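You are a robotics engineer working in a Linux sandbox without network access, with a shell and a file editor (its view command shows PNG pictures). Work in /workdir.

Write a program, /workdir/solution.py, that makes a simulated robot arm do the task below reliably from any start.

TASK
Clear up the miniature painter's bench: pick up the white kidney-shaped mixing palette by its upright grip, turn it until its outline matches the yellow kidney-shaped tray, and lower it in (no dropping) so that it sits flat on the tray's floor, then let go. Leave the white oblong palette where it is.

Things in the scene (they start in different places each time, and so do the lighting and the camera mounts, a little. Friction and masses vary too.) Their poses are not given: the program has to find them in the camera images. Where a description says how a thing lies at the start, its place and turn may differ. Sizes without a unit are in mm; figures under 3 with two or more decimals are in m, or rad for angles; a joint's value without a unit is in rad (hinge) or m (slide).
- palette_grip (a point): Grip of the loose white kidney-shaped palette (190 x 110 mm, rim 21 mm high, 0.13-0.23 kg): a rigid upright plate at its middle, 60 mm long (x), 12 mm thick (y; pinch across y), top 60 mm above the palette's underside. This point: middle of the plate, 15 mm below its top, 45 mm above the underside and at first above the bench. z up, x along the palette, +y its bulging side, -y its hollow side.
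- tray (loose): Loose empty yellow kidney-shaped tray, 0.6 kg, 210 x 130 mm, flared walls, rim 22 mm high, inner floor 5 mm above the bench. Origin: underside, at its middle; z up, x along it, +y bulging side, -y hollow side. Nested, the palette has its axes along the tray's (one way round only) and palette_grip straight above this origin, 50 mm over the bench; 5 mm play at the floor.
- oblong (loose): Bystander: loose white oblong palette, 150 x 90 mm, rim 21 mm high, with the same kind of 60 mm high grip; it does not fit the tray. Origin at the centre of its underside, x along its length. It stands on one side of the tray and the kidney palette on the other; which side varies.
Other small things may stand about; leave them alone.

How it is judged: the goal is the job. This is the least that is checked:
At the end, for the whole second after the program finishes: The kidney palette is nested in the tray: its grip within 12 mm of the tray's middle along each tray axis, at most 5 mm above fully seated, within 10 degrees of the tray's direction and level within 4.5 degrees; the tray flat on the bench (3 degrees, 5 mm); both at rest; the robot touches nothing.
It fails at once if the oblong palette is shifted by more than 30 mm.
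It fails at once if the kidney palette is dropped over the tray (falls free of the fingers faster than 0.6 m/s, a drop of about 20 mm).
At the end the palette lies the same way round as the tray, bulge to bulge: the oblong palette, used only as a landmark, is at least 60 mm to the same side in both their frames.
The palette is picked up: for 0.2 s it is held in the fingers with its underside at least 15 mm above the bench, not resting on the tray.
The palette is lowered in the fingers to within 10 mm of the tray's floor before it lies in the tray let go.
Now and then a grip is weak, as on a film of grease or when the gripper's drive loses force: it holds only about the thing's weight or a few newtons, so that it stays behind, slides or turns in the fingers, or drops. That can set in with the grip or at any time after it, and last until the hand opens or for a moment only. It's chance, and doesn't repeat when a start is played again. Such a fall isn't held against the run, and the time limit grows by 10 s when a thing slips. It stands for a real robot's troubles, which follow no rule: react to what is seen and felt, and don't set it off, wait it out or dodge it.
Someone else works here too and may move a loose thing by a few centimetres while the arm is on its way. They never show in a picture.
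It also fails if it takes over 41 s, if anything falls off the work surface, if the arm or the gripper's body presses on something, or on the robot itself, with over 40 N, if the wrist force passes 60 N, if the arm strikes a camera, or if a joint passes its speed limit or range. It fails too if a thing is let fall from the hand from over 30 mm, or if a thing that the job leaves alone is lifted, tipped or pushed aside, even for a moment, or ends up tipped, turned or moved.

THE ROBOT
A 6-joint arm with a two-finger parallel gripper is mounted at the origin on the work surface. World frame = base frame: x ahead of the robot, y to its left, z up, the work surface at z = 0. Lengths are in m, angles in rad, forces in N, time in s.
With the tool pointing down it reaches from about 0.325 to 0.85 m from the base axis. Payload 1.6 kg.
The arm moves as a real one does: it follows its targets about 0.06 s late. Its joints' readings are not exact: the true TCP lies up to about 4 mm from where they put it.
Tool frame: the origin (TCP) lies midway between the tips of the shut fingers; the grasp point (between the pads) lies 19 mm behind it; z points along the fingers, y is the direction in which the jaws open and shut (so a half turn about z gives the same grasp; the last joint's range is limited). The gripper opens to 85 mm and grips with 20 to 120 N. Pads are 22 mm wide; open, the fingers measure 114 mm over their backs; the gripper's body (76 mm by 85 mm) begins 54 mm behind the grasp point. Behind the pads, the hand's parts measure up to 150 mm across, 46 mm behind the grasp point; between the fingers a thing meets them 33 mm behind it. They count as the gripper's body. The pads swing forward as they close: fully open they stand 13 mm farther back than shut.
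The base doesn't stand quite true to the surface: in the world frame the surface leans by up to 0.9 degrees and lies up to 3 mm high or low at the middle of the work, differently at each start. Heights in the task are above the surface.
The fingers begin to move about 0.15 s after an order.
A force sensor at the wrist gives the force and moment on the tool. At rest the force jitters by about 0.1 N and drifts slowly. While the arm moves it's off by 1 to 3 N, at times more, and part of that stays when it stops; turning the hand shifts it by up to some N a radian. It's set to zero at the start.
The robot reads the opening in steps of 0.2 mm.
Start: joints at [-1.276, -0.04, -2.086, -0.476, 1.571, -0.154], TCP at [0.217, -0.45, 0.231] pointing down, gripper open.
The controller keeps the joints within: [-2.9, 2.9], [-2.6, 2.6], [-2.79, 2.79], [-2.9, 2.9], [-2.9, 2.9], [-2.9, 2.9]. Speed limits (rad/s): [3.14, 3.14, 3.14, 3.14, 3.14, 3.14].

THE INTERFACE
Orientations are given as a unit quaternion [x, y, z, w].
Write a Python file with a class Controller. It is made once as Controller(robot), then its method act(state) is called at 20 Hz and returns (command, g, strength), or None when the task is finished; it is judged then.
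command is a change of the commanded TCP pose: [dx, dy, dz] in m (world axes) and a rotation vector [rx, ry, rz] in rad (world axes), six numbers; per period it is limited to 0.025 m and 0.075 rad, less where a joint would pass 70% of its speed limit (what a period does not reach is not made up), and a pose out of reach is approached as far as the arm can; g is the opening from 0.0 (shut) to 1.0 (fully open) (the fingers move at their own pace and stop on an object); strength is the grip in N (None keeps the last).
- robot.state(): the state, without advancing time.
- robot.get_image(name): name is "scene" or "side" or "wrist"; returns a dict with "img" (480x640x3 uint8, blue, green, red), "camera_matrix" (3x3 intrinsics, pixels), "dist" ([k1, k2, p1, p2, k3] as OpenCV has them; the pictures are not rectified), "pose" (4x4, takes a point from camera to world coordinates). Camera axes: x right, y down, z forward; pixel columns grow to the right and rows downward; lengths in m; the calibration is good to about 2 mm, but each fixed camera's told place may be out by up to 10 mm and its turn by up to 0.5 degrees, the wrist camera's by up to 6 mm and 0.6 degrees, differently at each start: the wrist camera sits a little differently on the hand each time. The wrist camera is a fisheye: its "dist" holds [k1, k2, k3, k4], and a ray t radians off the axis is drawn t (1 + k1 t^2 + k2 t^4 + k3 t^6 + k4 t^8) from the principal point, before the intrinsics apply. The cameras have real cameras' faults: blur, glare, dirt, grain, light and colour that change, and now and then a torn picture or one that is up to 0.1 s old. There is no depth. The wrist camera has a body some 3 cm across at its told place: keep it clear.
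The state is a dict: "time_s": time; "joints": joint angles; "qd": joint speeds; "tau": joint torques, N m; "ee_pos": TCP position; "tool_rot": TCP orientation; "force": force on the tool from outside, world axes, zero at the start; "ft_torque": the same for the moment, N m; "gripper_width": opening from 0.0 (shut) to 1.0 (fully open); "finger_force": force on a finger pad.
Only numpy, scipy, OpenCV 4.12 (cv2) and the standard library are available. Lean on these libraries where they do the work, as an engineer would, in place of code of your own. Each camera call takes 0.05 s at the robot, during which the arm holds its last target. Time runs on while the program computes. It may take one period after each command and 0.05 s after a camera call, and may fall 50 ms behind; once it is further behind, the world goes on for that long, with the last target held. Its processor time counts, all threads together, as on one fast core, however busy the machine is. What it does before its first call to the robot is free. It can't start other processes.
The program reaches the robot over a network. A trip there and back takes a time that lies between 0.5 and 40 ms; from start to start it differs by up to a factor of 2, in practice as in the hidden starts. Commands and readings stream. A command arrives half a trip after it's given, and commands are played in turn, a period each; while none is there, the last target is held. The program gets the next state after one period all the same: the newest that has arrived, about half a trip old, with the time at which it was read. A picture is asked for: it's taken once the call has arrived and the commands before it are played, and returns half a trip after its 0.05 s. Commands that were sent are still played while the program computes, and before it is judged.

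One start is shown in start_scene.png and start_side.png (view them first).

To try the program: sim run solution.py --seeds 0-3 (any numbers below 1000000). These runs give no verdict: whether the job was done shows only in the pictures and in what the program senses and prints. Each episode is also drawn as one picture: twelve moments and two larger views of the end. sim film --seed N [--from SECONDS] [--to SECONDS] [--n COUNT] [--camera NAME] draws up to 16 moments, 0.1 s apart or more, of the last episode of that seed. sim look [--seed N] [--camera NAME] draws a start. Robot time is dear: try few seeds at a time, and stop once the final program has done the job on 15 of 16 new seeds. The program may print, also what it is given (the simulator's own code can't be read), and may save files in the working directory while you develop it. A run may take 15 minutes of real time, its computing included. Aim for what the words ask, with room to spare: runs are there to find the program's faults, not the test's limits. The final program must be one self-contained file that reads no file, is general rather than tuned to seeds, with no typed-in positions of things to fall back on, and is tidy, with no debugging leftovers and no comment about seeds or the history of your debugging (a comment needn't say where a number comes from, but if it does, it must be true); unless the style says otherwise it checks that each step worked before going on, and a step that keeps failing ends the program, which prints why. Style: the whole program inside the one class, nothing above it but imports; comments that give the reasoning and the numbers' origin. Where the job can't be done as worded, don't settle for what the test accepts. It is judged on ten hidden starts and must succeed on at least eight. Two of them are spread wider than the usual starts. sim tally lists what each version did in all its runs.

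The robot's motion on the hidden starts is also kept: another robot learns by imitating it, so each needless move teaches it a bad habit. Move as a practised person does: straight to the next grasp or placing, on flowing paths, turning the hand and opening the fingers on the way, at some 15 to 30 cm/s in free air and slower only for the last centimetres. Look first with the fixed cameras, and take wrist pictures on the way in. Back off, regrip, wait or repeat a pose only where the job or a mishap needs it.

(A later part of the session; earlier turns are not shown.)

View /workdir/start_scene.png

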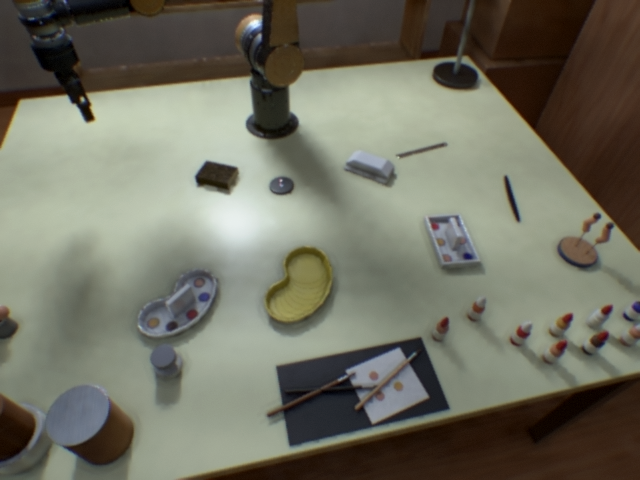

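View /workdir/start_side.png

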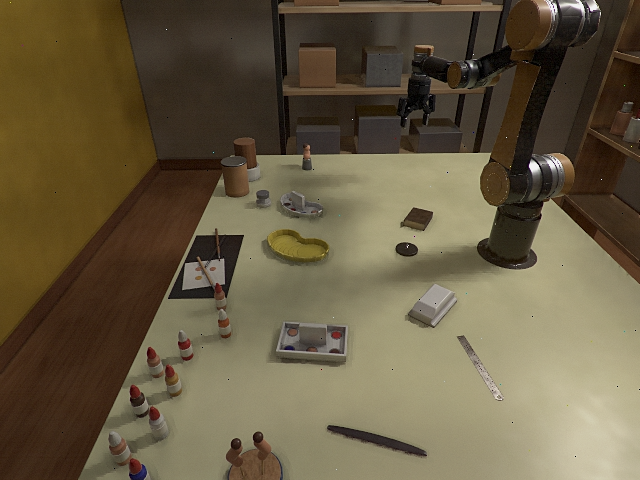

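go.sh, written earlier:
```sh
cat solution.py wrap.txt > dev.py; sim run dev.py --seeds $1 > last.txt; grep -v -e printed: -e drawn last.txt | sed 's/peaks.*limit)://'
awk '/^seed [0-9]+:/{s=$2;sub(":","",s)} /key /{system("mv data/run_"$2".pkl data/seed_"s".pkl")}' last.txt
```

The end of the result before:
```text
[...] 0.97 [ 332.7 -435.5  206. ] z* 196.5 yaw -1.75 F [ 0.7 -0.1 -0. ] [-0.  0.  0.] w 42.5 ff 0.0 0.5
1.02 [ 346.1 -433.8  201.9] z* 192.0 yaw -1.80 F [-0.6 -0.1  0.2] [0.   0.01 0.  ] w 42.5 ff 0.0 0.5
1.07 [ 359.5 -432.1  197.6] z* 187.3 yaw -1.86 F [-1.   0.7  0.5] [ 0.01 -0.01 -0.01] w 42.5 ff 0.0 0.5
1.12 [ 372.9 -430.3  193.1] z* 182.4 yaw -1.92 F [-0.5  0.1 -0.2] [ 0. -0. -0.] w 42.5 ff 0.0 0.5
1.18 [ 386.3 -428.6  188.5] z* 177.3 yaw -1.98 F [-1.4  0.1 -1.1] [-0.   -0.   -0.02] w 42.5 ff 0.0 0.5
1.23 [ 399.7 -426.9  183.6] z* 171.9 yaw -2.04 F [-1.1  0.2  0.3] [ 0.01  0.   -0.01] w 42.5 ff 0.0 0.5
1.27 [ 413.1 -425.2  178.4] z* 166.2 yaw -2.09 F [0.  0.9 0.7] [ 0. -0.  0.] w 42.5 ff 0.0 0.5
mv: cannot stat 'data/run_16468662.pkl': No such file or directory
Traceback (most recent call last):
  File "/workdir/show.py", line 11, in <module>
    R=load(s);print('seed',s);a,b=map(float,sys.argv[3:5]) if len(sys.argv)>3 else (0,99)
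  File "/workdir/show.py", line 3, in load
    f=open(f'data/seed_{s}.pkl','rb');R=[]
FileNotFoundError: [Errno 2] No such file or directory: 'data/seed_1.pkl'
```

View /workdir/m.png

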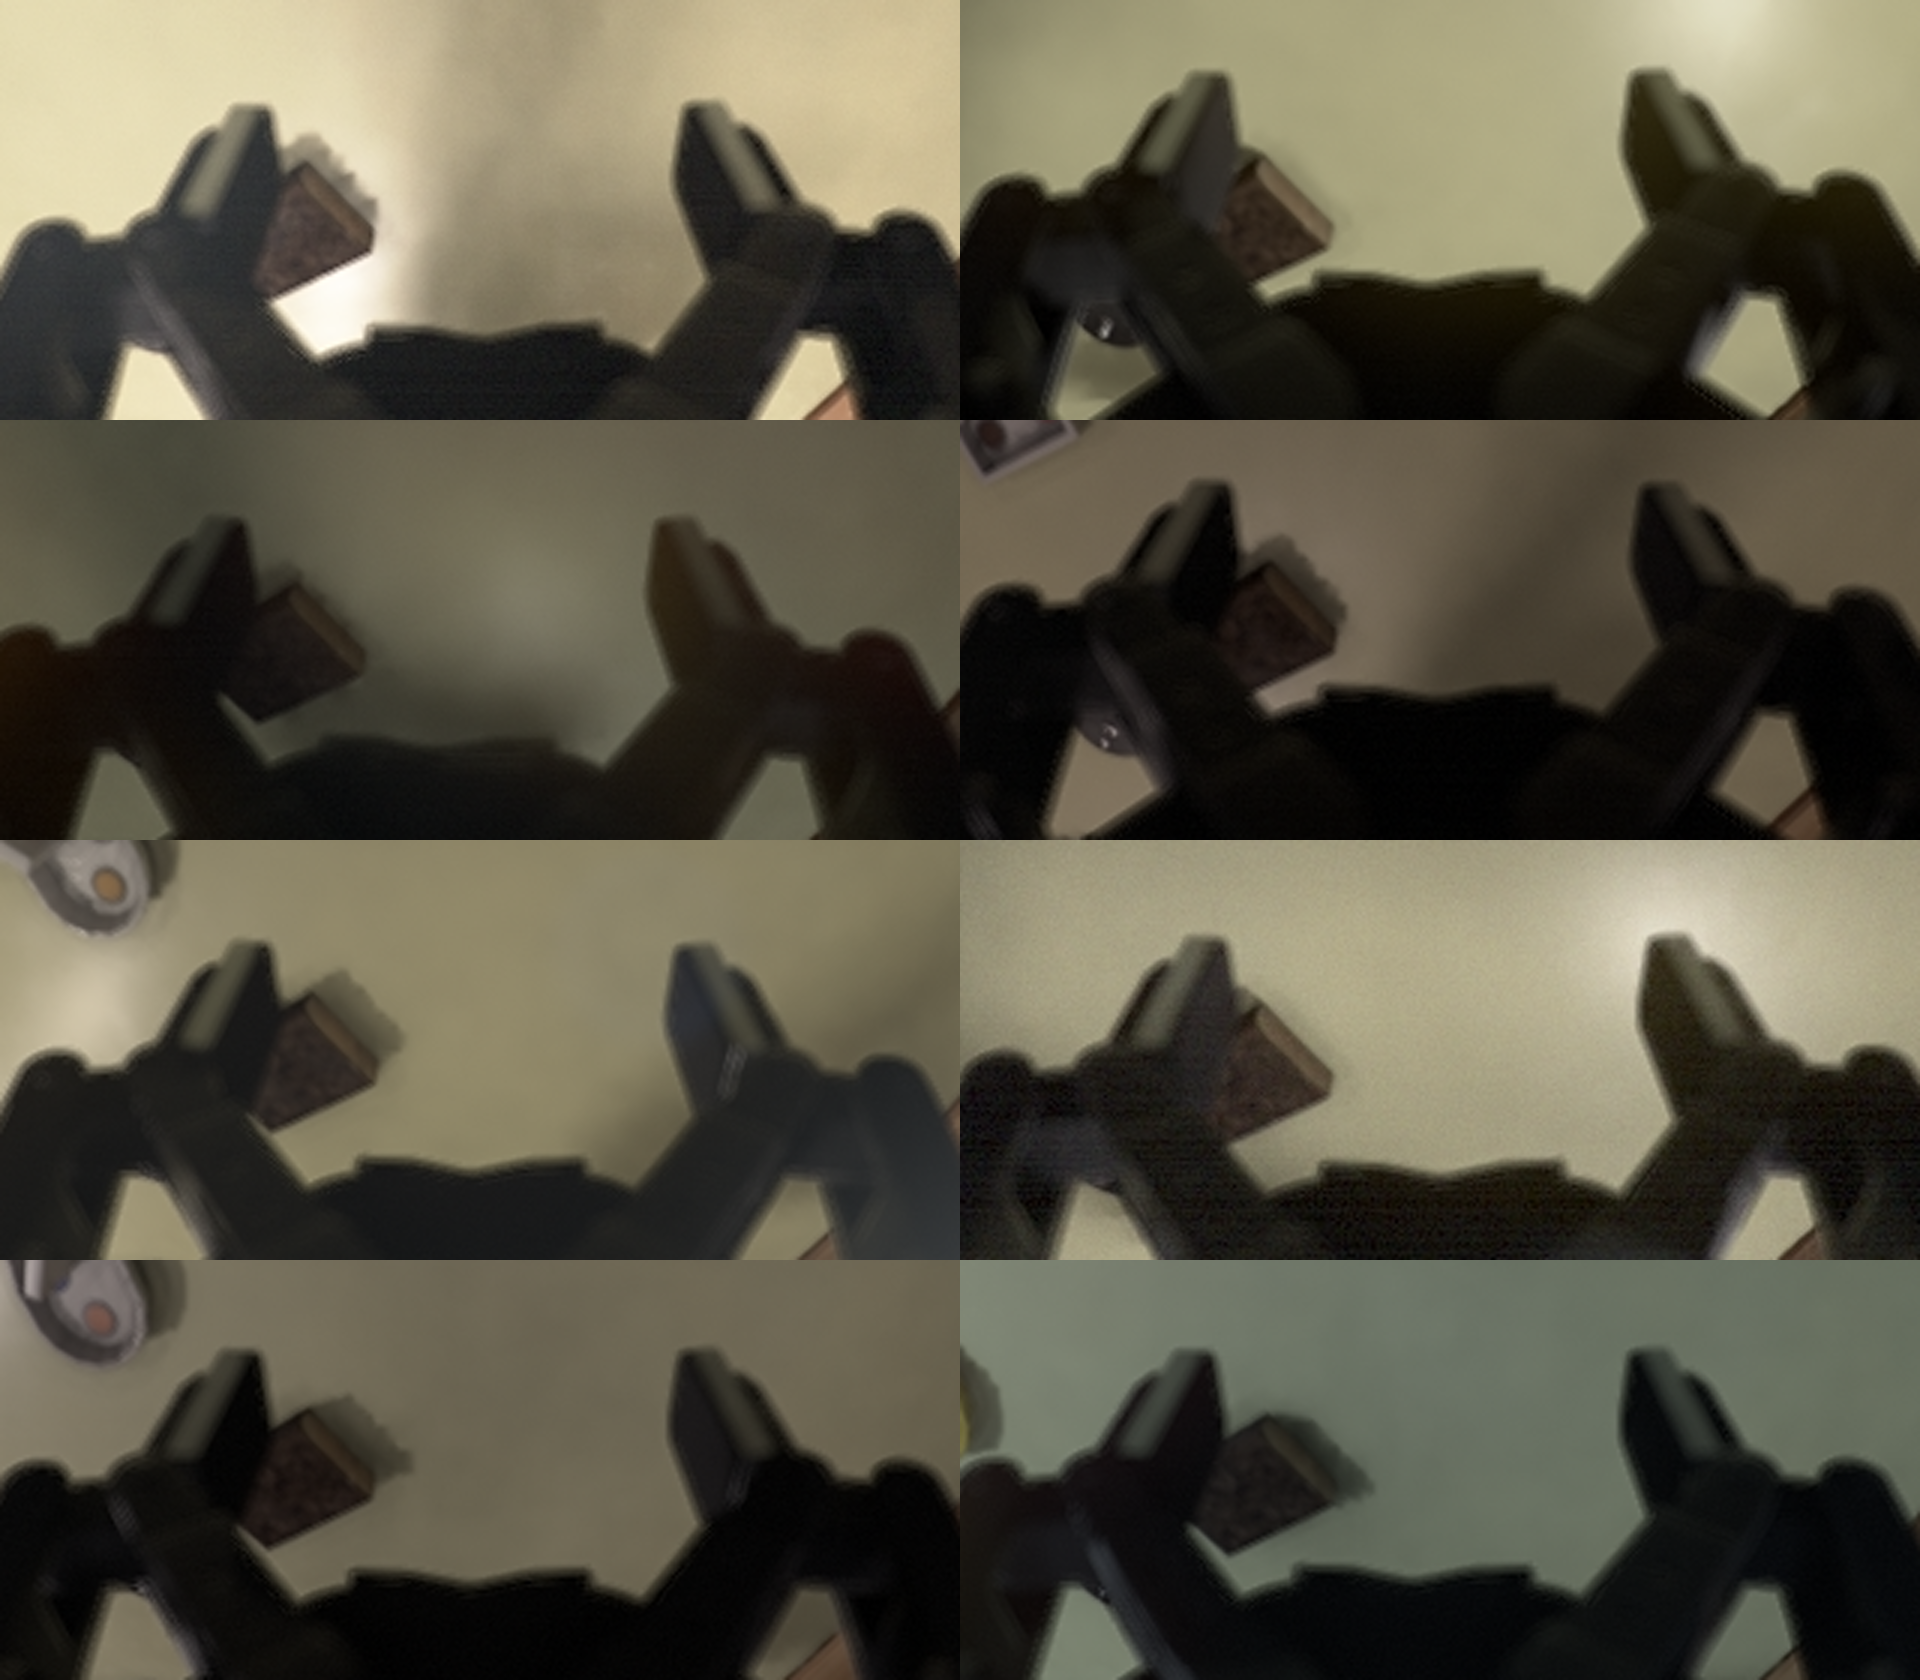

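```bash
cd /workdir; sed -i "s/'%d'%(time.time()\*1e3%1e8)/'%d'%(abs(s.state['joints']).sum()*1e12%1e9)/" wrap.txt; rm data/seed_0.pkl; bash go.sh 2-3; python3 show.py li 2,3; python3 show.py s 2 1.3 20
```

View /workdir/m.png

```text
seed 2: ran (9.02 s, 0.23 s of it while the program computed)
   {'wrist_N': 8.24, 'joint_speed': 0.55}; upsets: ['palette was moved 19 mm at 1.3 s']
    key 948646679
    end [-0.3332 -0.3988  7.7882  1.2188  1.3449 -0.148 ]
seed 3: ran (8.23 s, 0.2 s of it while the program computed)
   {'wrist_N': 9.4, 'joint_speed': 0.28}; upsets: ['palette was moved 25 mm at 0.7 s']
    key 99262796
    end [ 1.5914  1.634   8.7858  0.8778 -1.3038 -0.0626]
2 run
seed 2
0.00 find palette 0.678 0.703 0.703 [ 0.44   -0.266  -0.      0.     -0.0003  3.0797]
0.00 find palette 0.475 0.695 0.695 [ 0.452  -0.2509 -0.      0.0002 -0.      3.1284]
0.00 find tray 0.865 0.812 0.812 [ 0.5541  0.0648 -0.     -0.     -0.0002  0.6178]
0.00 find tray 0.884 0.836 0.836 [ 0.5649  0.0829 -0.      0.0003 -0.      0.5804]
1.39 track palette 0.992 0.992 [ 0.4569 -0.2888 -0.0038  0.      0.0001  3.0915] [-0.0121  0.0299 -0.0038 -0.     -0.0001 -0.0125]
2.01 track palette 0.617 0.988 [ 0.4555 -0.2876 -0.004   0.0002 -0.0001  3.0701] [ 0.0015 -0.0011 -0.0002 -0.0001  0.0001 -0.0215]
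2.87 find tray 0.860 0.812 0.812 [ 0.5554  0.0666 -0.     -0.0001 -0.0003  0.5832]
2.87 find tray 0.870 0.859 0.859 [ 0.5649  0.0829 -0.      0.0003 -0.      0.5796]
4.98 held 0.414 0.779 [-0.0008  0.0012 -0.0304  0.0004  0.0206  3.1375]
4.98 track tray 0.055 0.368 [ 0.5322  0.038  -0.      0.     -0.      1.1175] [-0.0435 -0.0154 -0.      0.     -0.      0.5361]
5.74 held 0.453 0.853 [-0.0003  0.0013 -0.0301  0.0011  0.0216  3.134 ]
5.74 track tray 0.312 0.889 [ 0.5555  0.0647 -0.0006  0.0002 -0.      0.5704] [-0.0094 -0.0059 -0.0006  0.0001 -0.0001 -0.0111]
6.66 contact -0.001 [-2.2579 -2.2579 -0.9715 -0.5012 -2.1807 -2.4316 -1.6589 -2.4504 -2.4548 -2.4909 -2.3001 -2.522  -2.4364 -2.2603 -2.0378 -2.0464 -2.2625 -1.3611  4.12  ]
6.71 held 0.508 0.956 [-0.0002  0.0011 -0.0308  0.0007  0.0024  3.135 ]
6.71 track tray 0.531 0.944 [ 0.5554  0.0644 -0.0027  0.0006 -0.0002  0.5662] [-0.0003 -0.0001 -0.0021  0.0003 -0.0003 -0.0041]
6.71 seat [-0.0002 -0.001   0.0093  0.0001  0.0226  0.0055]
7.67 track palette 0.586 0.987 [0.5553 0.0639 0.0051 0.006  0.0312 0.5636] [-0.      0.0006 -0.0015  0.0213  0.0009 -0.0078]
7.67 end [-0.0003 -0.0004  0.0078  0.0214  0.0236 -0.0026]
seed 3
0.00 find palette 0.641 0.695 0.695 [ 0.4044 -0.2932 -0.      0.     -0.0001 -1.3246]
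0.00 find palette 0.579 0.789 0.789 [ 0.4004 -0.3122 -0.      0.0002 -0.0001 -1.4604]
0.00 find tray 0.880 0.734 0.734 [ 0.5665  0.0182 -0.     -0.0001 -0.0003 -1.5572]
0.00 find tray 0.809 0.961 0.961 [ 0.5578  0.0228 -0.     -0.0001 -0.0001 -1.5711]
1.11 track palette 0.711 1.000 [ 0.3904 -0.2851  0.0019  0.0001 -0.0006 -1.433 ] [-0.0194 -0.0087  0.0019  0.0006  0.     -0.0405]
1.76 track palette 0.625 0.988 [ 0.3902 -0.2843 -0.0034  0.0004 -0.0009 -1.4439] [-0.0009 -0.0002 -0.0054  0.0004  0.0002 -0.011 ]
2.67 find tray 0.880 0.719 0.719 [ 0.5665  0.0185 -0.     -0.0001 -0.0004 -1.5548]
2.67 find tray 0.802 0.961 0.961 [ 0.5578  0.0228 -0.     -0.0001 -0.0001 -1.5696]
4.22 held 0.477 0.897 [ 0.0001 -0.001  -0.0327  0.0003 -0.0412 -0.0066]
4.22 track tray 0.133 1.000 [ 0.5608  0.0199 -0.      0.     -0.     -1.5627] [ 0.0008 -0.0013 -0.      0.      0.     -0.0005]
4.97 held 0.398 0.750 [ 0.0002 -0.0016 -0.0322 -0.0009 -0.0245  0.0017]
4.97 track tray 0.297 0.950 [ 0.5608  0.0207  0.     -0.     -0.     -1.5676] [-0.0001 -0.0014  0.      0.     -0.     -0.0054]
5.92 contact -0.002 [-2.7818 -2.7818 -1.1094 -1.1195 -2.2336 -2.2335 -2.4886 -2.1031 -2.4566 -2.192  -2.3519 -2.3518 -1.9086 -2.0657 -1.7199 -1.4277 -1.8728 -1.9418  1.15    5.8485]
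5.97 held 0.508 0.956 [ 0.0004 -0.0014 -0.032  -0.001  -0.0338  0.0021]
5.97 track tray 0.531 0.944 [ 0.5607  0.0206 -0.002   0.0004 -0.0005 -1.5637] [ 0.0001 -0.0001 -0.002   0.0005  0.0004  0.004 ]
5.97 seat [ 0.0014  0.0011  0.0092  0.0013 -0.0127 -0.0049]
6.88 track palette 0.586 0.974 [ 0.5623  0.019   0.0068 -0.0224 -0.0161 -1.5648] [ 0.0002  0.0005 -0.0004  0.0142 -0.0101  0.0037]
6.88 end [ 0.0016  0.0016  0.0088  0.0154 -0.0229 -0.0011]
seed 2
1.34 [ 379.1 -315.1  177.6] z* 162.8 yaw -0.25 F [ 0.2 -0.7 -1.1] [-0.    0.01 -0.01] w 42.5 ff 0.0 0.5
pic wrist 2 1.3917
1.39 [ 389.4 -306.5  172.4] z* 156.3 yaw -0.21 F [ 0.5 -0.5 -0.9] [ 0.02 -0.01 -0.  ] w 42.5 ff 0.0 0.5
1.51 [ 401.8 -296.2  164.5] z* 149.8 yaw -0.17 F [-0.7  0.2  1.8] [ 0.03  0.05 -0.01] w 42.5 ff 0.0 0.5
1.56 [ 408.4 -293.3  159.7] z* 143.1 yaw -0.14 F [-0.9  0.9  0.2] [0.   0.06 0.  ] w 42.5 ff 0.0 0.5
1.61 [ 417.7 -289.1  153. ] z* 136.4 yaw -0.11 F [ 0.2  0.1 -0.1] [ 0.02  0.02 -0.  ] w 42.5 ff 0.0 0.5
1.66 [ 427.2 -286.6  146.2] z* 129.6 yaw -0.09 F [ 0.4  0.7 -0.4] [ 0.09 -0.08  0.  ] w 42.5 ff 0.0 0.5
1.71 [ 434.7 -286.7  139.5] z* 122.9 yaw -0.08 F [ 1.   0.1 -0.9] [ 0.01 -0.04 -0.01] w 42.5 ff 0.0 0.5
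1.76 [ 440.8 -287.2  132.7] z* 116.2 yaw -0.07 F [ 1.1 -0.9 -0.4] [ 0.01 -0.04 -0.01] w 42.5 ff 0.0 0.5
1.81 [ 445.7 -287.7  125.9] z* 109.7 yaw -0.06 F [ 0.8  0.1 -0.8] [ 0.01 -0.03 -0.01] w 42.5 ff 0.0 0.5
1.86 [ 449.4 -288.1  119.2] z* 103.3 yaw -0.05 F [ 0.7 -0.1 -0.4] [ 0.01 -0.02  0.01] w 42.5 ff 0.0 0.5
1.91 [ 452.1 -288.3  112.7] z* 97.2 yaw -0.05 F [-0.1 -0.2  0.9] [-0.01 -0.02 -0.  ] w 42.5 ff 0.0 0.5
1.96 [ 454.  -288.6  106.3] z* 91.5 yaw -0.05 F [-0.4  0.3 -0.4] [0.02 0.   0.01] w 42.5 ff 0.0 0.5
pic wrist 3 2.0083
2.01 [ 455.7 -289.2  100.9] z* 85.5 yaw -0.06 F [-0.4  0.3 -0.4] [ 0.   -0.02 -0.01] w 42.5 ff 0.0 0.5
2.12 [ 456.6 -289.7   93.6] z* 79.5 yaw -0.07 F [-0.   0.1  1. ] [ 0.   -0.01 -0.01] w 42.5 ff 0.0 0.5
2.17 [ 456.9 -290.    90.1] z* 73.5 yaw -0.07 F [ 0.1 -0.3  1.2] [-0.01 -0.01  0.  ] w 42.5 ff 0.0 0.5
2.22 [ 456.3 -289.5   84.1] z* 67.5 yaw -0.07 F [-0.2  0.6 -0.2] [ 0.    0.01 -0.  ] w 42.5 ff 0.0 0.5
2.27 [ 455.9 -289.1   78. ] z* 61.5 yaw -0.07 F [ 0.4 -0.  -0.1] [0.   0.01 0.01] w 42.5 ff 0.0 0.5
2.32 [ 455.7 -289.    71.9] z* 55.5 yaw -0.07 F [0.1 0.1 0.1] [0.01 0.01 0.  ] w 42.5 ff 0.0 0.5
2.37 [ 455.7 -289.    65.9] z* 49.5 yaw -0.07 F [-0.1  0.3  0. ] [ 0.    0.   -0.01] w 42.5 ff 0.0 0.5
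2.42 [ 455.7 -288.9   59.9] z* 43.5 yaw -0.07 F [-0.4  0.3  0.3] [ 0.   -0.    0.02] w 42.5 ff 0.0 0.5
2.47 [ 455.7 -288.9   53.9] z* 37.7 yaw -0.07 F [-0.1 -0.2 -0.5] [ 0.   -0.01  0.01] w 42.5 ff 0.0 0.5
2.52 [ 455.7 -288.9   47.9] z* 33.0 yaw -0.07 F [ 0.1  0.1 -0.1] [0.   0.01 0.01] w 42.5 ff 0.0 0.5
2.57 [ 455.6 -288.9   42. ] z* 29.5 yaw -0.07 F [-0.1 -0.1 -0. ] [ 0.   -0.01  0.01] w 42.5 ff 0.0 0.5
2.62 [ 455.5 -288.8   37. ] z* 27.0 yaw -0.07 F [ 0.   0.1 -0.3] [ 0.02  0.   -0.01] w 42.5 ff 0.0 0.5
2.67 [ 455.4 -288.8   33.2] z* 25.4 yaw -0.07 F [-0.6 -0.1 -0.5] [ 0.   -0.01 -0.01] w 42.5 ff 0.0 0.5
2.72 [ 455.4 -288.8   30.4] z* 24.6 yaw -0.07 F [ 0.  -0.1 -0.2] [0.   0.02 0.01] w 42.5 ff 0.0 0.0
2.77 [ 455.4 -288.9   28.6] z* 24.2 yaw -0.07 F [ 0.3  0.4 -0.4] [ 0.01 -0.   -0.  ] w 42.5 ff 0.0 0.0
2.82 [ 455.4 -289.    27.6] z* 24.1 yaw -0.07 F [-0.  -0.2 -0.2] [-0.01  0.01  0.01] w 42.5 ff 0.0 0.0
pic scene 4 2.8667
pic side 5 2.8667
2.87 [ 455.4 -289.    27.1] z* 24.1 yaw -0.07 F [-0.2  0.1 -0.1] [0.01 0.   0.  ] w 42.5 ff 0.0 0.0
3.03 [ 455.4 -289.1   26.9] z* 24.1 yaw -0.07 F [ 0.  -0.  -0.2] [ 0.01  0.   -0.01] w 20.7 ff 0.0 0.0
3.08 [ 455.4 -289.1   26.8] z* 24.1 yaw -0.07 F [-0.9 -0.1  0.7] [0.24 0.09 0.01] w 13.1 ff 1.1 0.0
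3.13 [ 455.5 -289.3   27. ] z* 26.6 yaw -0.07 F [-0.4  0.4  2.2] [ 0.11  0.06 -0.  ] w 11.2 ff 43.7 0.0
3.18 [ 455.5 -289.3   27.1] z* 31.6 yaw -0.07 F [ 1.2 -1.   1.2] [-0.11 -0.12  0.01] w 11.2 ff 43.7 0.0
3.23 [ 454.6 -288.5   27.6] z* 39.1 yaw -0.07 F [-0.1 -0.4 -4.1] [0.03 0.02 0.01] w 11.2 ff 43.1 0.0
3.28 [ 454.1 -288.1   31.2] z* 49.1 yaw -0.07 F [ 0.3 -0.1 -4.1] [ 0.01 -0.    0.01] w 11.2 ff 43.1 0.0
3.33 [ 453.7 -287.8   37.8] z* 61.3 yaw -0.07 F [ 0.6 -0.6 -3.3] [ 0.01 -0.   -0.01] w 11.2 ff 43.1 0.0
3.38 [ 453.2 -287.3   46.6] z* 72.2 yaw -0.08 F [-0.3  0.1 -3.5] [0.03 0.04 0.01] w 11.2 ff 43.1 0.0
3.43 [ 453.3 -287.4   57.9] z* 81.7 yaw -0.11 F [-0.5  0.4 -2.1] [-0.    0.    0.01] w 11.2 ff 43.1 0.0
3.48 [ 453.6 -287.3   69.6] z* 90.0 yaw -0.15 F [-0.2 -0.4 -1.2] [-0.03 -0.04  0.01] w 11.2 ff 43.2 0.0
3.53 [ 453.9 -285.6   79.9] z* 97.0 yaw -0.20 F [ 1.  -0.6 -1. ] [-0.06 -0.02  0.  ] w 11.2 ff 43.2 0.0
3.58 [ 455.4 -280.7   88.5] z* 102.7 yaw -0.26 F [ 0.2 -1.2 -0.6] [-0.1   0.03  0.02] w 11.2 ff 43.2 0.0
3.63 [ 457.7 -274.    96.1] z* 107.3 yaw -0.33 F [-0.7 -1.2 -1.8] [-0.06  0.05 -0.  ] w 11.2 ff 43.2 0.0
3.68 [ 460.9 -266.   102.9] z* 110.7 yaw -0.39 F [-0.3 -2.2 -0.4] [-0.07  0.    0.  ] w 11.2 ff 43.2 0.0
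3.73 [ 463.9 -256.6  107.9] z* 113.1 yaw -0.46 F [-0.4 -0.9 -1.5] [-0.03  0.    0.  ] w 11.2 ff 43.2 0.0
3.78 [ 467.  -246.5  111.6] z* 114.7 yaw -0.53 F [-1.   0.6 -1. ] [-0.03  0.01 -0.  ] w 11.2 ff 43.2 0.0
3.83 [ 470.1 -236.   114.2] z* 115.5 yaw -0.60 F [-0.6 -0.  -0.8] [-0.01  0.01  0.  ] w 11.2 ff 43.2 0.0
3.88 [ 473.5 -225.1  115.9] z* 115.9 yaw -0.66 F [ 0.7  2.  -1. ] [ 0.2  -0.14  0.  ] w 11.2 ff 43.1 0.0
3.93 [ 476.3 -215.4  116.8] z* 116.0 yaw -0.73 F [ 0.7  0.4 -1.4] [0.01 0.   0.  ] w 11.2 ff 43.2 0.0
3.98 [ 479.1 -205.5  117.3] z* 116.0 yaw -0.80 F [ 1.   0.8 -2.2] [ 0.01 -0.   -0.01] w 11.2 ff 43.2 0.0
4.03 [ 481.9 -195.6  117.4] z* 116.0 yaw -0.87 F [ 1.6 -0.6 -2.7] [0.01 0.   0.03] w 11.2 ff 43.2 0.0
4.08 [ 484.7 -185.8  117.4] z* 116.0 yaw -0.93 F [ 0.3 -1.1 -2.4] [-0.    0.    0.01] w 11.2 ff 43.2 0.0
4.13 [ 487.5 -175.9  117.4] z* 116.1 yaw -1.00 F [-0.5 -0.7 -2.2] [ 0.02 -0.    0.01] w 11.2 ff 43.2 0.0
4.18 [ 490.3 -166.1  117.4] z* 116.1 yaw -1.07 F [-1.8  0.2 -1.6] [0.   0.01 0.01] w 11.2 ff 43.2 0.0
4.23 [ 493.1 -156.3  117.4] z* 116.1 yaw -1.14 F [-0.1  0.  -2. ] [0.01 0.   0.  ] w 11.2 ff 43.2 0.0
4.28 [ 496.  -146.5  117.3] z* 116.1 yaw -1.20 F [ 1.   0.5 -1.8] [-0.   -0.01  0.01] w 11.2 ff 43.2 0.0
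4.33 [ 498.5 -136.6  117.2] z* 116.1 yaw -1.27 F [ 1.1 -0.1 -2.5] [ 0.   -0.    0.01] w 11.2 ff 43.2 0.0
4.38 [ 500.9 -126.6  116.9] z* 116.1 yaw -1.34 F [-0.6 -0.3 -2.3] [ 0.02 -0.03 -0.  ] w 11.2 ff 43.2 0.0
4.43 [ 503.2 -116.5  116.8] z* 116.1 yaw -1.41 F [-0.6 -0.1 -2.6] [ 0.03  0.03 -0.  ] w 11.2 ff 43.2 0.0
4.48 [ 506.1 -106.8  117.3] z* 116.1 yaw -1.47 F [-0.9  0.4 -1.4] [ 0.01 -0.01  0.01] w 11.2 ff 43.2 0.0
4.53 [509.  -97.  117.5] z* 116.1 yaw -1.54 F [-1.2 -0.3 -1.3] [0.02 0.   0.02] w 11.2 ff 43.2 0.0
4.58 [511.8 -87.2 117.6] z* 116.1 yaw -1.61 F [-0.3 -0.2 -2.1] [ 0.01 -0.01  0.01] w 11.2 ff 43.2 0.0
4.63 [514.7 -77.4 117.6] z* 116.1 yaw -1.68 F [-0.1 -0.3 -1.1] [ 0.02 -0.    0.01] w 11.2 ff 43.2 0.0
4.68 [517.5 -67.6 117.6] z* 116.1 yaw -1.74 F [-0.4 -0.8 -0.9] [0.03 0.   0.02] w 11.2 ff 43.2 0.0
4.73 [520.3 -57.9 117.6] z* 116.1 yaw -1.81 F [ 0.9 -0.6 -0.9] [ 0.02 -0.    0.01] w 11.2 ff 43.2 0.0
4.78 [523.1 -48.1 117.6] z* 116.1 yaw -1.88 F [ 0.2 -0.1 -2.2] [ 0.01 -0.02  0.  ] w 11.2 ff 43.2 0.0
4.83 [526.  -38.4 117.6] z* 116.1 yaw -1.95 F [ 0.7  0.1 -1.9] [0.04 0.   0.01] w 11.2 ff 43.2 0.0
4.88 [528.8 -28.6 117.6] z* 116.1 yaw -2.01 F [ 1.  -0.9 -1.4] [ 0.03  0.01 -0.  ] w 11.2 ff 43.2 0.0
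4.93 [531.6 -18.9 117.6] z* 116.1 yaw -2.08 F [-0.8 -0.3 -2.6] [ 0.02 -0.01  0.01] w 11.2 ff 43.2 0.0
pic wrist 6 4.9833
4.98 [534.4  -9.2 117.6] z* 115.6 yaw -2.15 F [-0.2 -0.7 -3.8] [ 0.02  0.01 -0.  ] w 11.2 ff 43.2 0.0
5.09 [538.1   3.4 117.5] z* 115.5 yaw -2.22 F [-0.6 -1.1 -2.9] [0.01 0.06 0.04] w 11.2 ff 43.2 0.0
5.14 [540.1   8.9 117.2] z* 115.4 yaw -2.28 F [-0.9 -2.6 -2.4] [-0.15 -0.01  0.01] w 11.2 ff 43.2 0.0
5.19 [542.8  18.6 117. ] z* 115.4 yaw -2.33 F [ 0.2 -0.6 -3. ] [ 0.03 -0.02  0.  ] w 11.2 ff 43.2 0.0
5.24 [545.4  28.8 116.9] z* 112.9 yaw -2.38 F [ 0.1 -0.2 -2.5] [ 0.02 -0.04  0.01] w 11.2 ff 43.2 0.0
5.29 [547.9  38.5 116.8] z* 108.5 yaw -2.42 F [-0.2  3.2 -2.1] [ 0.32 -0.07 -0.02] w 11.2 ff 43.2 0.0
5.34 [550.2  45.9 115.1] z* 103.2 yaw -2.46 F [ 0.1  0.3 -0.8] [ 0.08 -0.07  0.  ] w 11.2 ff 43.2 0.0
5.39 [551.6  52.4 111. ] z* 97.5 yaw -2.49 F [-0.5  1.2 -1.9] [ 0.09 -0.04 -0.01] w 11.2 ff 43.2 0.0
5.44 [552.8  57.9 105.8] z* 91.7 yaw -2.51 F [-0.6  0.6 -1.8] [ 0.07 -0.05  0.01] w 11.2 ff 43.2 0.0
5.49 [553.9  62.4 100. ] z* 86.2 yaw -2.53 F [-0.7  0.4 -2. ] [ 0.09 -0.05  0.01] w 11.2 ff 43.2 0.0
5.54 [554.8  66.1  94.2] z* 81.0 yaw -2.54 F [-1.   0.1 -1.7] [ 0.07 -0.03  0.01] w 11.2 ff 43.2 0.0
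5.59 [555.5  68.8  88.5] z* 76.4 yaw -2.55 F [-0.7  0.9 -2.3] [ 0.07 -0.05  0.  ] w 11.2 ff 43.2 0.0
5.64 [556.   70.8  83.3] z* 72.5 yaw -2.55 F [-0.3  0.7 -2.6] [ 0.07 -0.03 -0.  ] w 11.2 ff 43.2 0.0
5.69 [556.8  72.2  78.9] z* 69.4 yaw -2.56 F [ 0.1  0.1 -2.6] [ 0.07 -0.02  0.  ] w 11.2 ff 43.2 0.0
pic wrist 7 5.7417
5.74 [557.5  72.9  75.2] z* 65.4 yaw -2.56 F [ 0.2 -0.5 -2.3] [ 0.06 -0.03 -0.01] w 11.2 ff 43.2 0.0
5.86 [558.7  73.4  71.6] z* 61.4 yaw -2.56 F [-0.1 -0.5 -1. ] [ 0.06 -0.07  0.  ] w 11.2 ff 43.2 0.0
5.91 [559.   72.4  69.7] z* 57.4 yaw -2.56 F [ 0.5  0.2 -0.5] [ 0.12 -0.12  0.01] w 11.2 ff 43.2 0.0
5.96 [557.6  70.1  65.7] z* 53.4 yaw -2.56 F [-0.8  0.  -2.2] [ 0.02 -0.02  0.  ] w 11.2 ff 43.2 0.0
6.01 [556.2  67.8  61.2] z* 49.4 yaw -2.56 F [-0.6 -0.4 -2.4] [ 0.01 -0.    0.  ] w 11.2 ff 43.2 0.0
6.06 [555.4  66.   56.9] z* 46.5 yaw -2.56 F [-0.7 -0.6 -1.7] [ 0.01 -0.    0.01] w 11.2 ff 43.2 0.0
6.11 [555.   64.6  52.9] z* 44.2 yaw -2.56 F [-0.3 -0.3 -2.5] [ 0.02 -0.03 -0.01] w 11.2 ff 43.2 0.0
6.16 [554.7  63.5  49.6] z* 42.6 yaw -2.56 F [-0.2 -0.2 -2.5] [ 0.02 -0.02  0.01] w 11.2 ff 43.2 0.0
6.21 [554.6  62.9  47.1] z* 41.3 yaw -2.56 F [-0.3 -0.6 -2.5] [ 0.   -0.03  0.  ] w 11.2 ff 43.2 0.0
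6.26 [554.7  63.1  45.4] z* 40.3 yaw -2.56 F [ 0.2 -1.2 -2.3] [ 0.   -0.03  0.01] w 11.2 ff 43.2 0.0
6.31 [554.7  63.6  44.1] z* 39.3 yaw -2.56 F [ 0.2 -1.  -2.5] [-0.   -0.04  0.02] w 11.2 ff 43.2 0.0
6.36 [554.7  64.1  43.1] z* 38.3 yaw -2.56 F [-0.2 -0.8 -2.4] [ 0.   -0.04  0.01] w 11.2 ff 43.2 0.0
6.41 [554.7  64.7  42.1] z* 37.3 yaw -2.56 F [-0.3  1.4 -2.3] [ 0.24 -0.03  0.01] w 11.2 ff 43.2 0.0
6.46 [554.7  64.4  41.2] z* 36.3 yaw -2.56 F [-0.5 -0.4 -2. ] [ 0.02 -0.03  0.01] w 11.2 ff 43.2 0.0
6.51 [554.7  64.4  40.2] z* 35.3 yaw -2.56 F [-0.6 -0.7 -2. ] [ 0.03 -0.04  0.02] w 11.2 ff 43.2 0.0
6.56 [554.7  64.7  39.1] z* 34.3 yaw -2.56 F [-0.2 -0.7 -2.3] [ 0.02 -0.03  0.01] w 11.2 ff 43.2 0.0
6.61 [554.7  64.5  38.1] z* 33.3 yaw -2.56 F [-1.3 -0.7 -1.4] [0.03 0.04 0.02] w 11.2 ff 43.3 0.0
6.66 [555.2  64.5  37.7] z* 33.3 yaw -2.56 F [-2.1 -0.9  4.1] [0.02 0.01 0.02] w 11.2 ff 44.0 0.0
pic wrist 8 6.7083
6.71 [555.6  64.6  37.4] z* 33.3 yaw -2.56 F [-2.7 -1.1  7.8] [0.03 0.04 0.01] w 11.2 ff 44.6 0.5
6.82 [555.8  64.6  37.4] z* 33.3 yaw -2.56 F [-2.7 -1.   7.6] [0.02 0.06 0.02] w 11.2 ff 44.6 0.5
6.87 [555.8  64.6  37.4] z* 33.3 yaw -2.56 F [-2.7 -1.1  7.6] [0.03 0.07 0.02] w 11.2 ff 44.6 0.5
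6.92 [555.8  64.6  37.4] z* 33.3 yaw -2.56 F [-2.7 -1.   7.6] [0.02 0.07 0.01] w 11.2 ff 44.6 0.5
6.97 [555.4  64.5  36.9] z* 33.3 yaw -2.56 F [-0.2 -0.4 -0.5] [ 0.02 -0.01 -0.01] w 16.0 ff 0.0 0.5
7.02 [555.3  64.7  36.7] z* 35.8 yaw -2.56 F [-0.  -0.4  0.4] [ 0.03 -0.02  0.  ] w 23.3 ff 0.0 0.5
7.07 [555.   64.6  36.4] z* 40.8 yaw -2.56 F [ 0.4 -0.3  0.3] [ 0.03 -0.07 -0.01] w 30.7 ff 0.0 0.5
7.12 [553.9  64.5  36.8] z* 48.3 yaw -2.56 F [-0.1 -0.2 -1.3] [ 0.02 -0.01  0.01] w 38.2 ff 0.0 0.5
7.17 [553.2  64.4  40.5] z* 58.3 yaw -2.56 F [-0.  -0.3 -0.9] [ 0.02 -0.01 -0.01] w 42.3 ff 0.0 0.5
7.22 [552.4  64.4  46.8] z* 67.6 yaw -2.56 F [-0.4 -0.1 -1.4] [ 0.01 -0.01  0.01] w 42.5 ff 0.0 0.5
7.27 [552.5  64.4  55.8] z* 75.6 yaw -2.56 F [-0.5 -0.7  0.7] [ 0.03 -0.02  0.01] w 42.5 ff 0.0 0.5
7.32 [553.1  64.4  65.6] z* 82.3 yaw -2.56 F [-1.3 -0.4  0.3] [ 0.02 -0.05  0.02] w 42.5 ff 0.0 0.5
7.37 [553.4  64.4  74.2] z* 87.8 yaw -2.56 F [-0.4  0.3  0.7] [ 0.02 -0.02 -0.02] w 42.5 ff 0.0 0.5
7.42 [553.5  64.4  81.4] z* 92.1 yaw -2.56 F [ 0.  -0.6  0.5] [ 0.04 -0.03 -0.  ] w 42.5 ff 0.0 0.5
7.47 [553.6  64.4  87.2] z* 95.3 yaw -2.56 F [-0.2 -0.3  0.4] [ 0.01 -0.03  0.  ] w 42.5 ff 0.0 0.5
7.52 [553.5  64.4  91.8] z* 97.5 yaw -2.56 F [ 0.2 -0.3  0.1] [ 0.01 -0.02  0.  ] w 42.5 ff 0.0 0.5
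7.57 [553.6  64.3  95.4] z* 98.8 yaw -2.56 F [-0.5 -0.2  0.7] [ 0.02 -0.02  0.01] w 42.5 ff 0.0 0.5
7.62 [553.8  64.3  98.1] z* 99.6 yaw -2.56 F [-0.1 -0.7  0.7] [ 0.02 -0.02 -0.  ] w 42.5 ff 0.0 0.5
pic wrist 9 7.6667
7.67 [553.9  64.3  99.9] z* 99.6 yaw -2.56 F [-0.  -0.3  0. ] [-0.01 -0.02  0.01] w 42.5 ff 0.0 0.5
```

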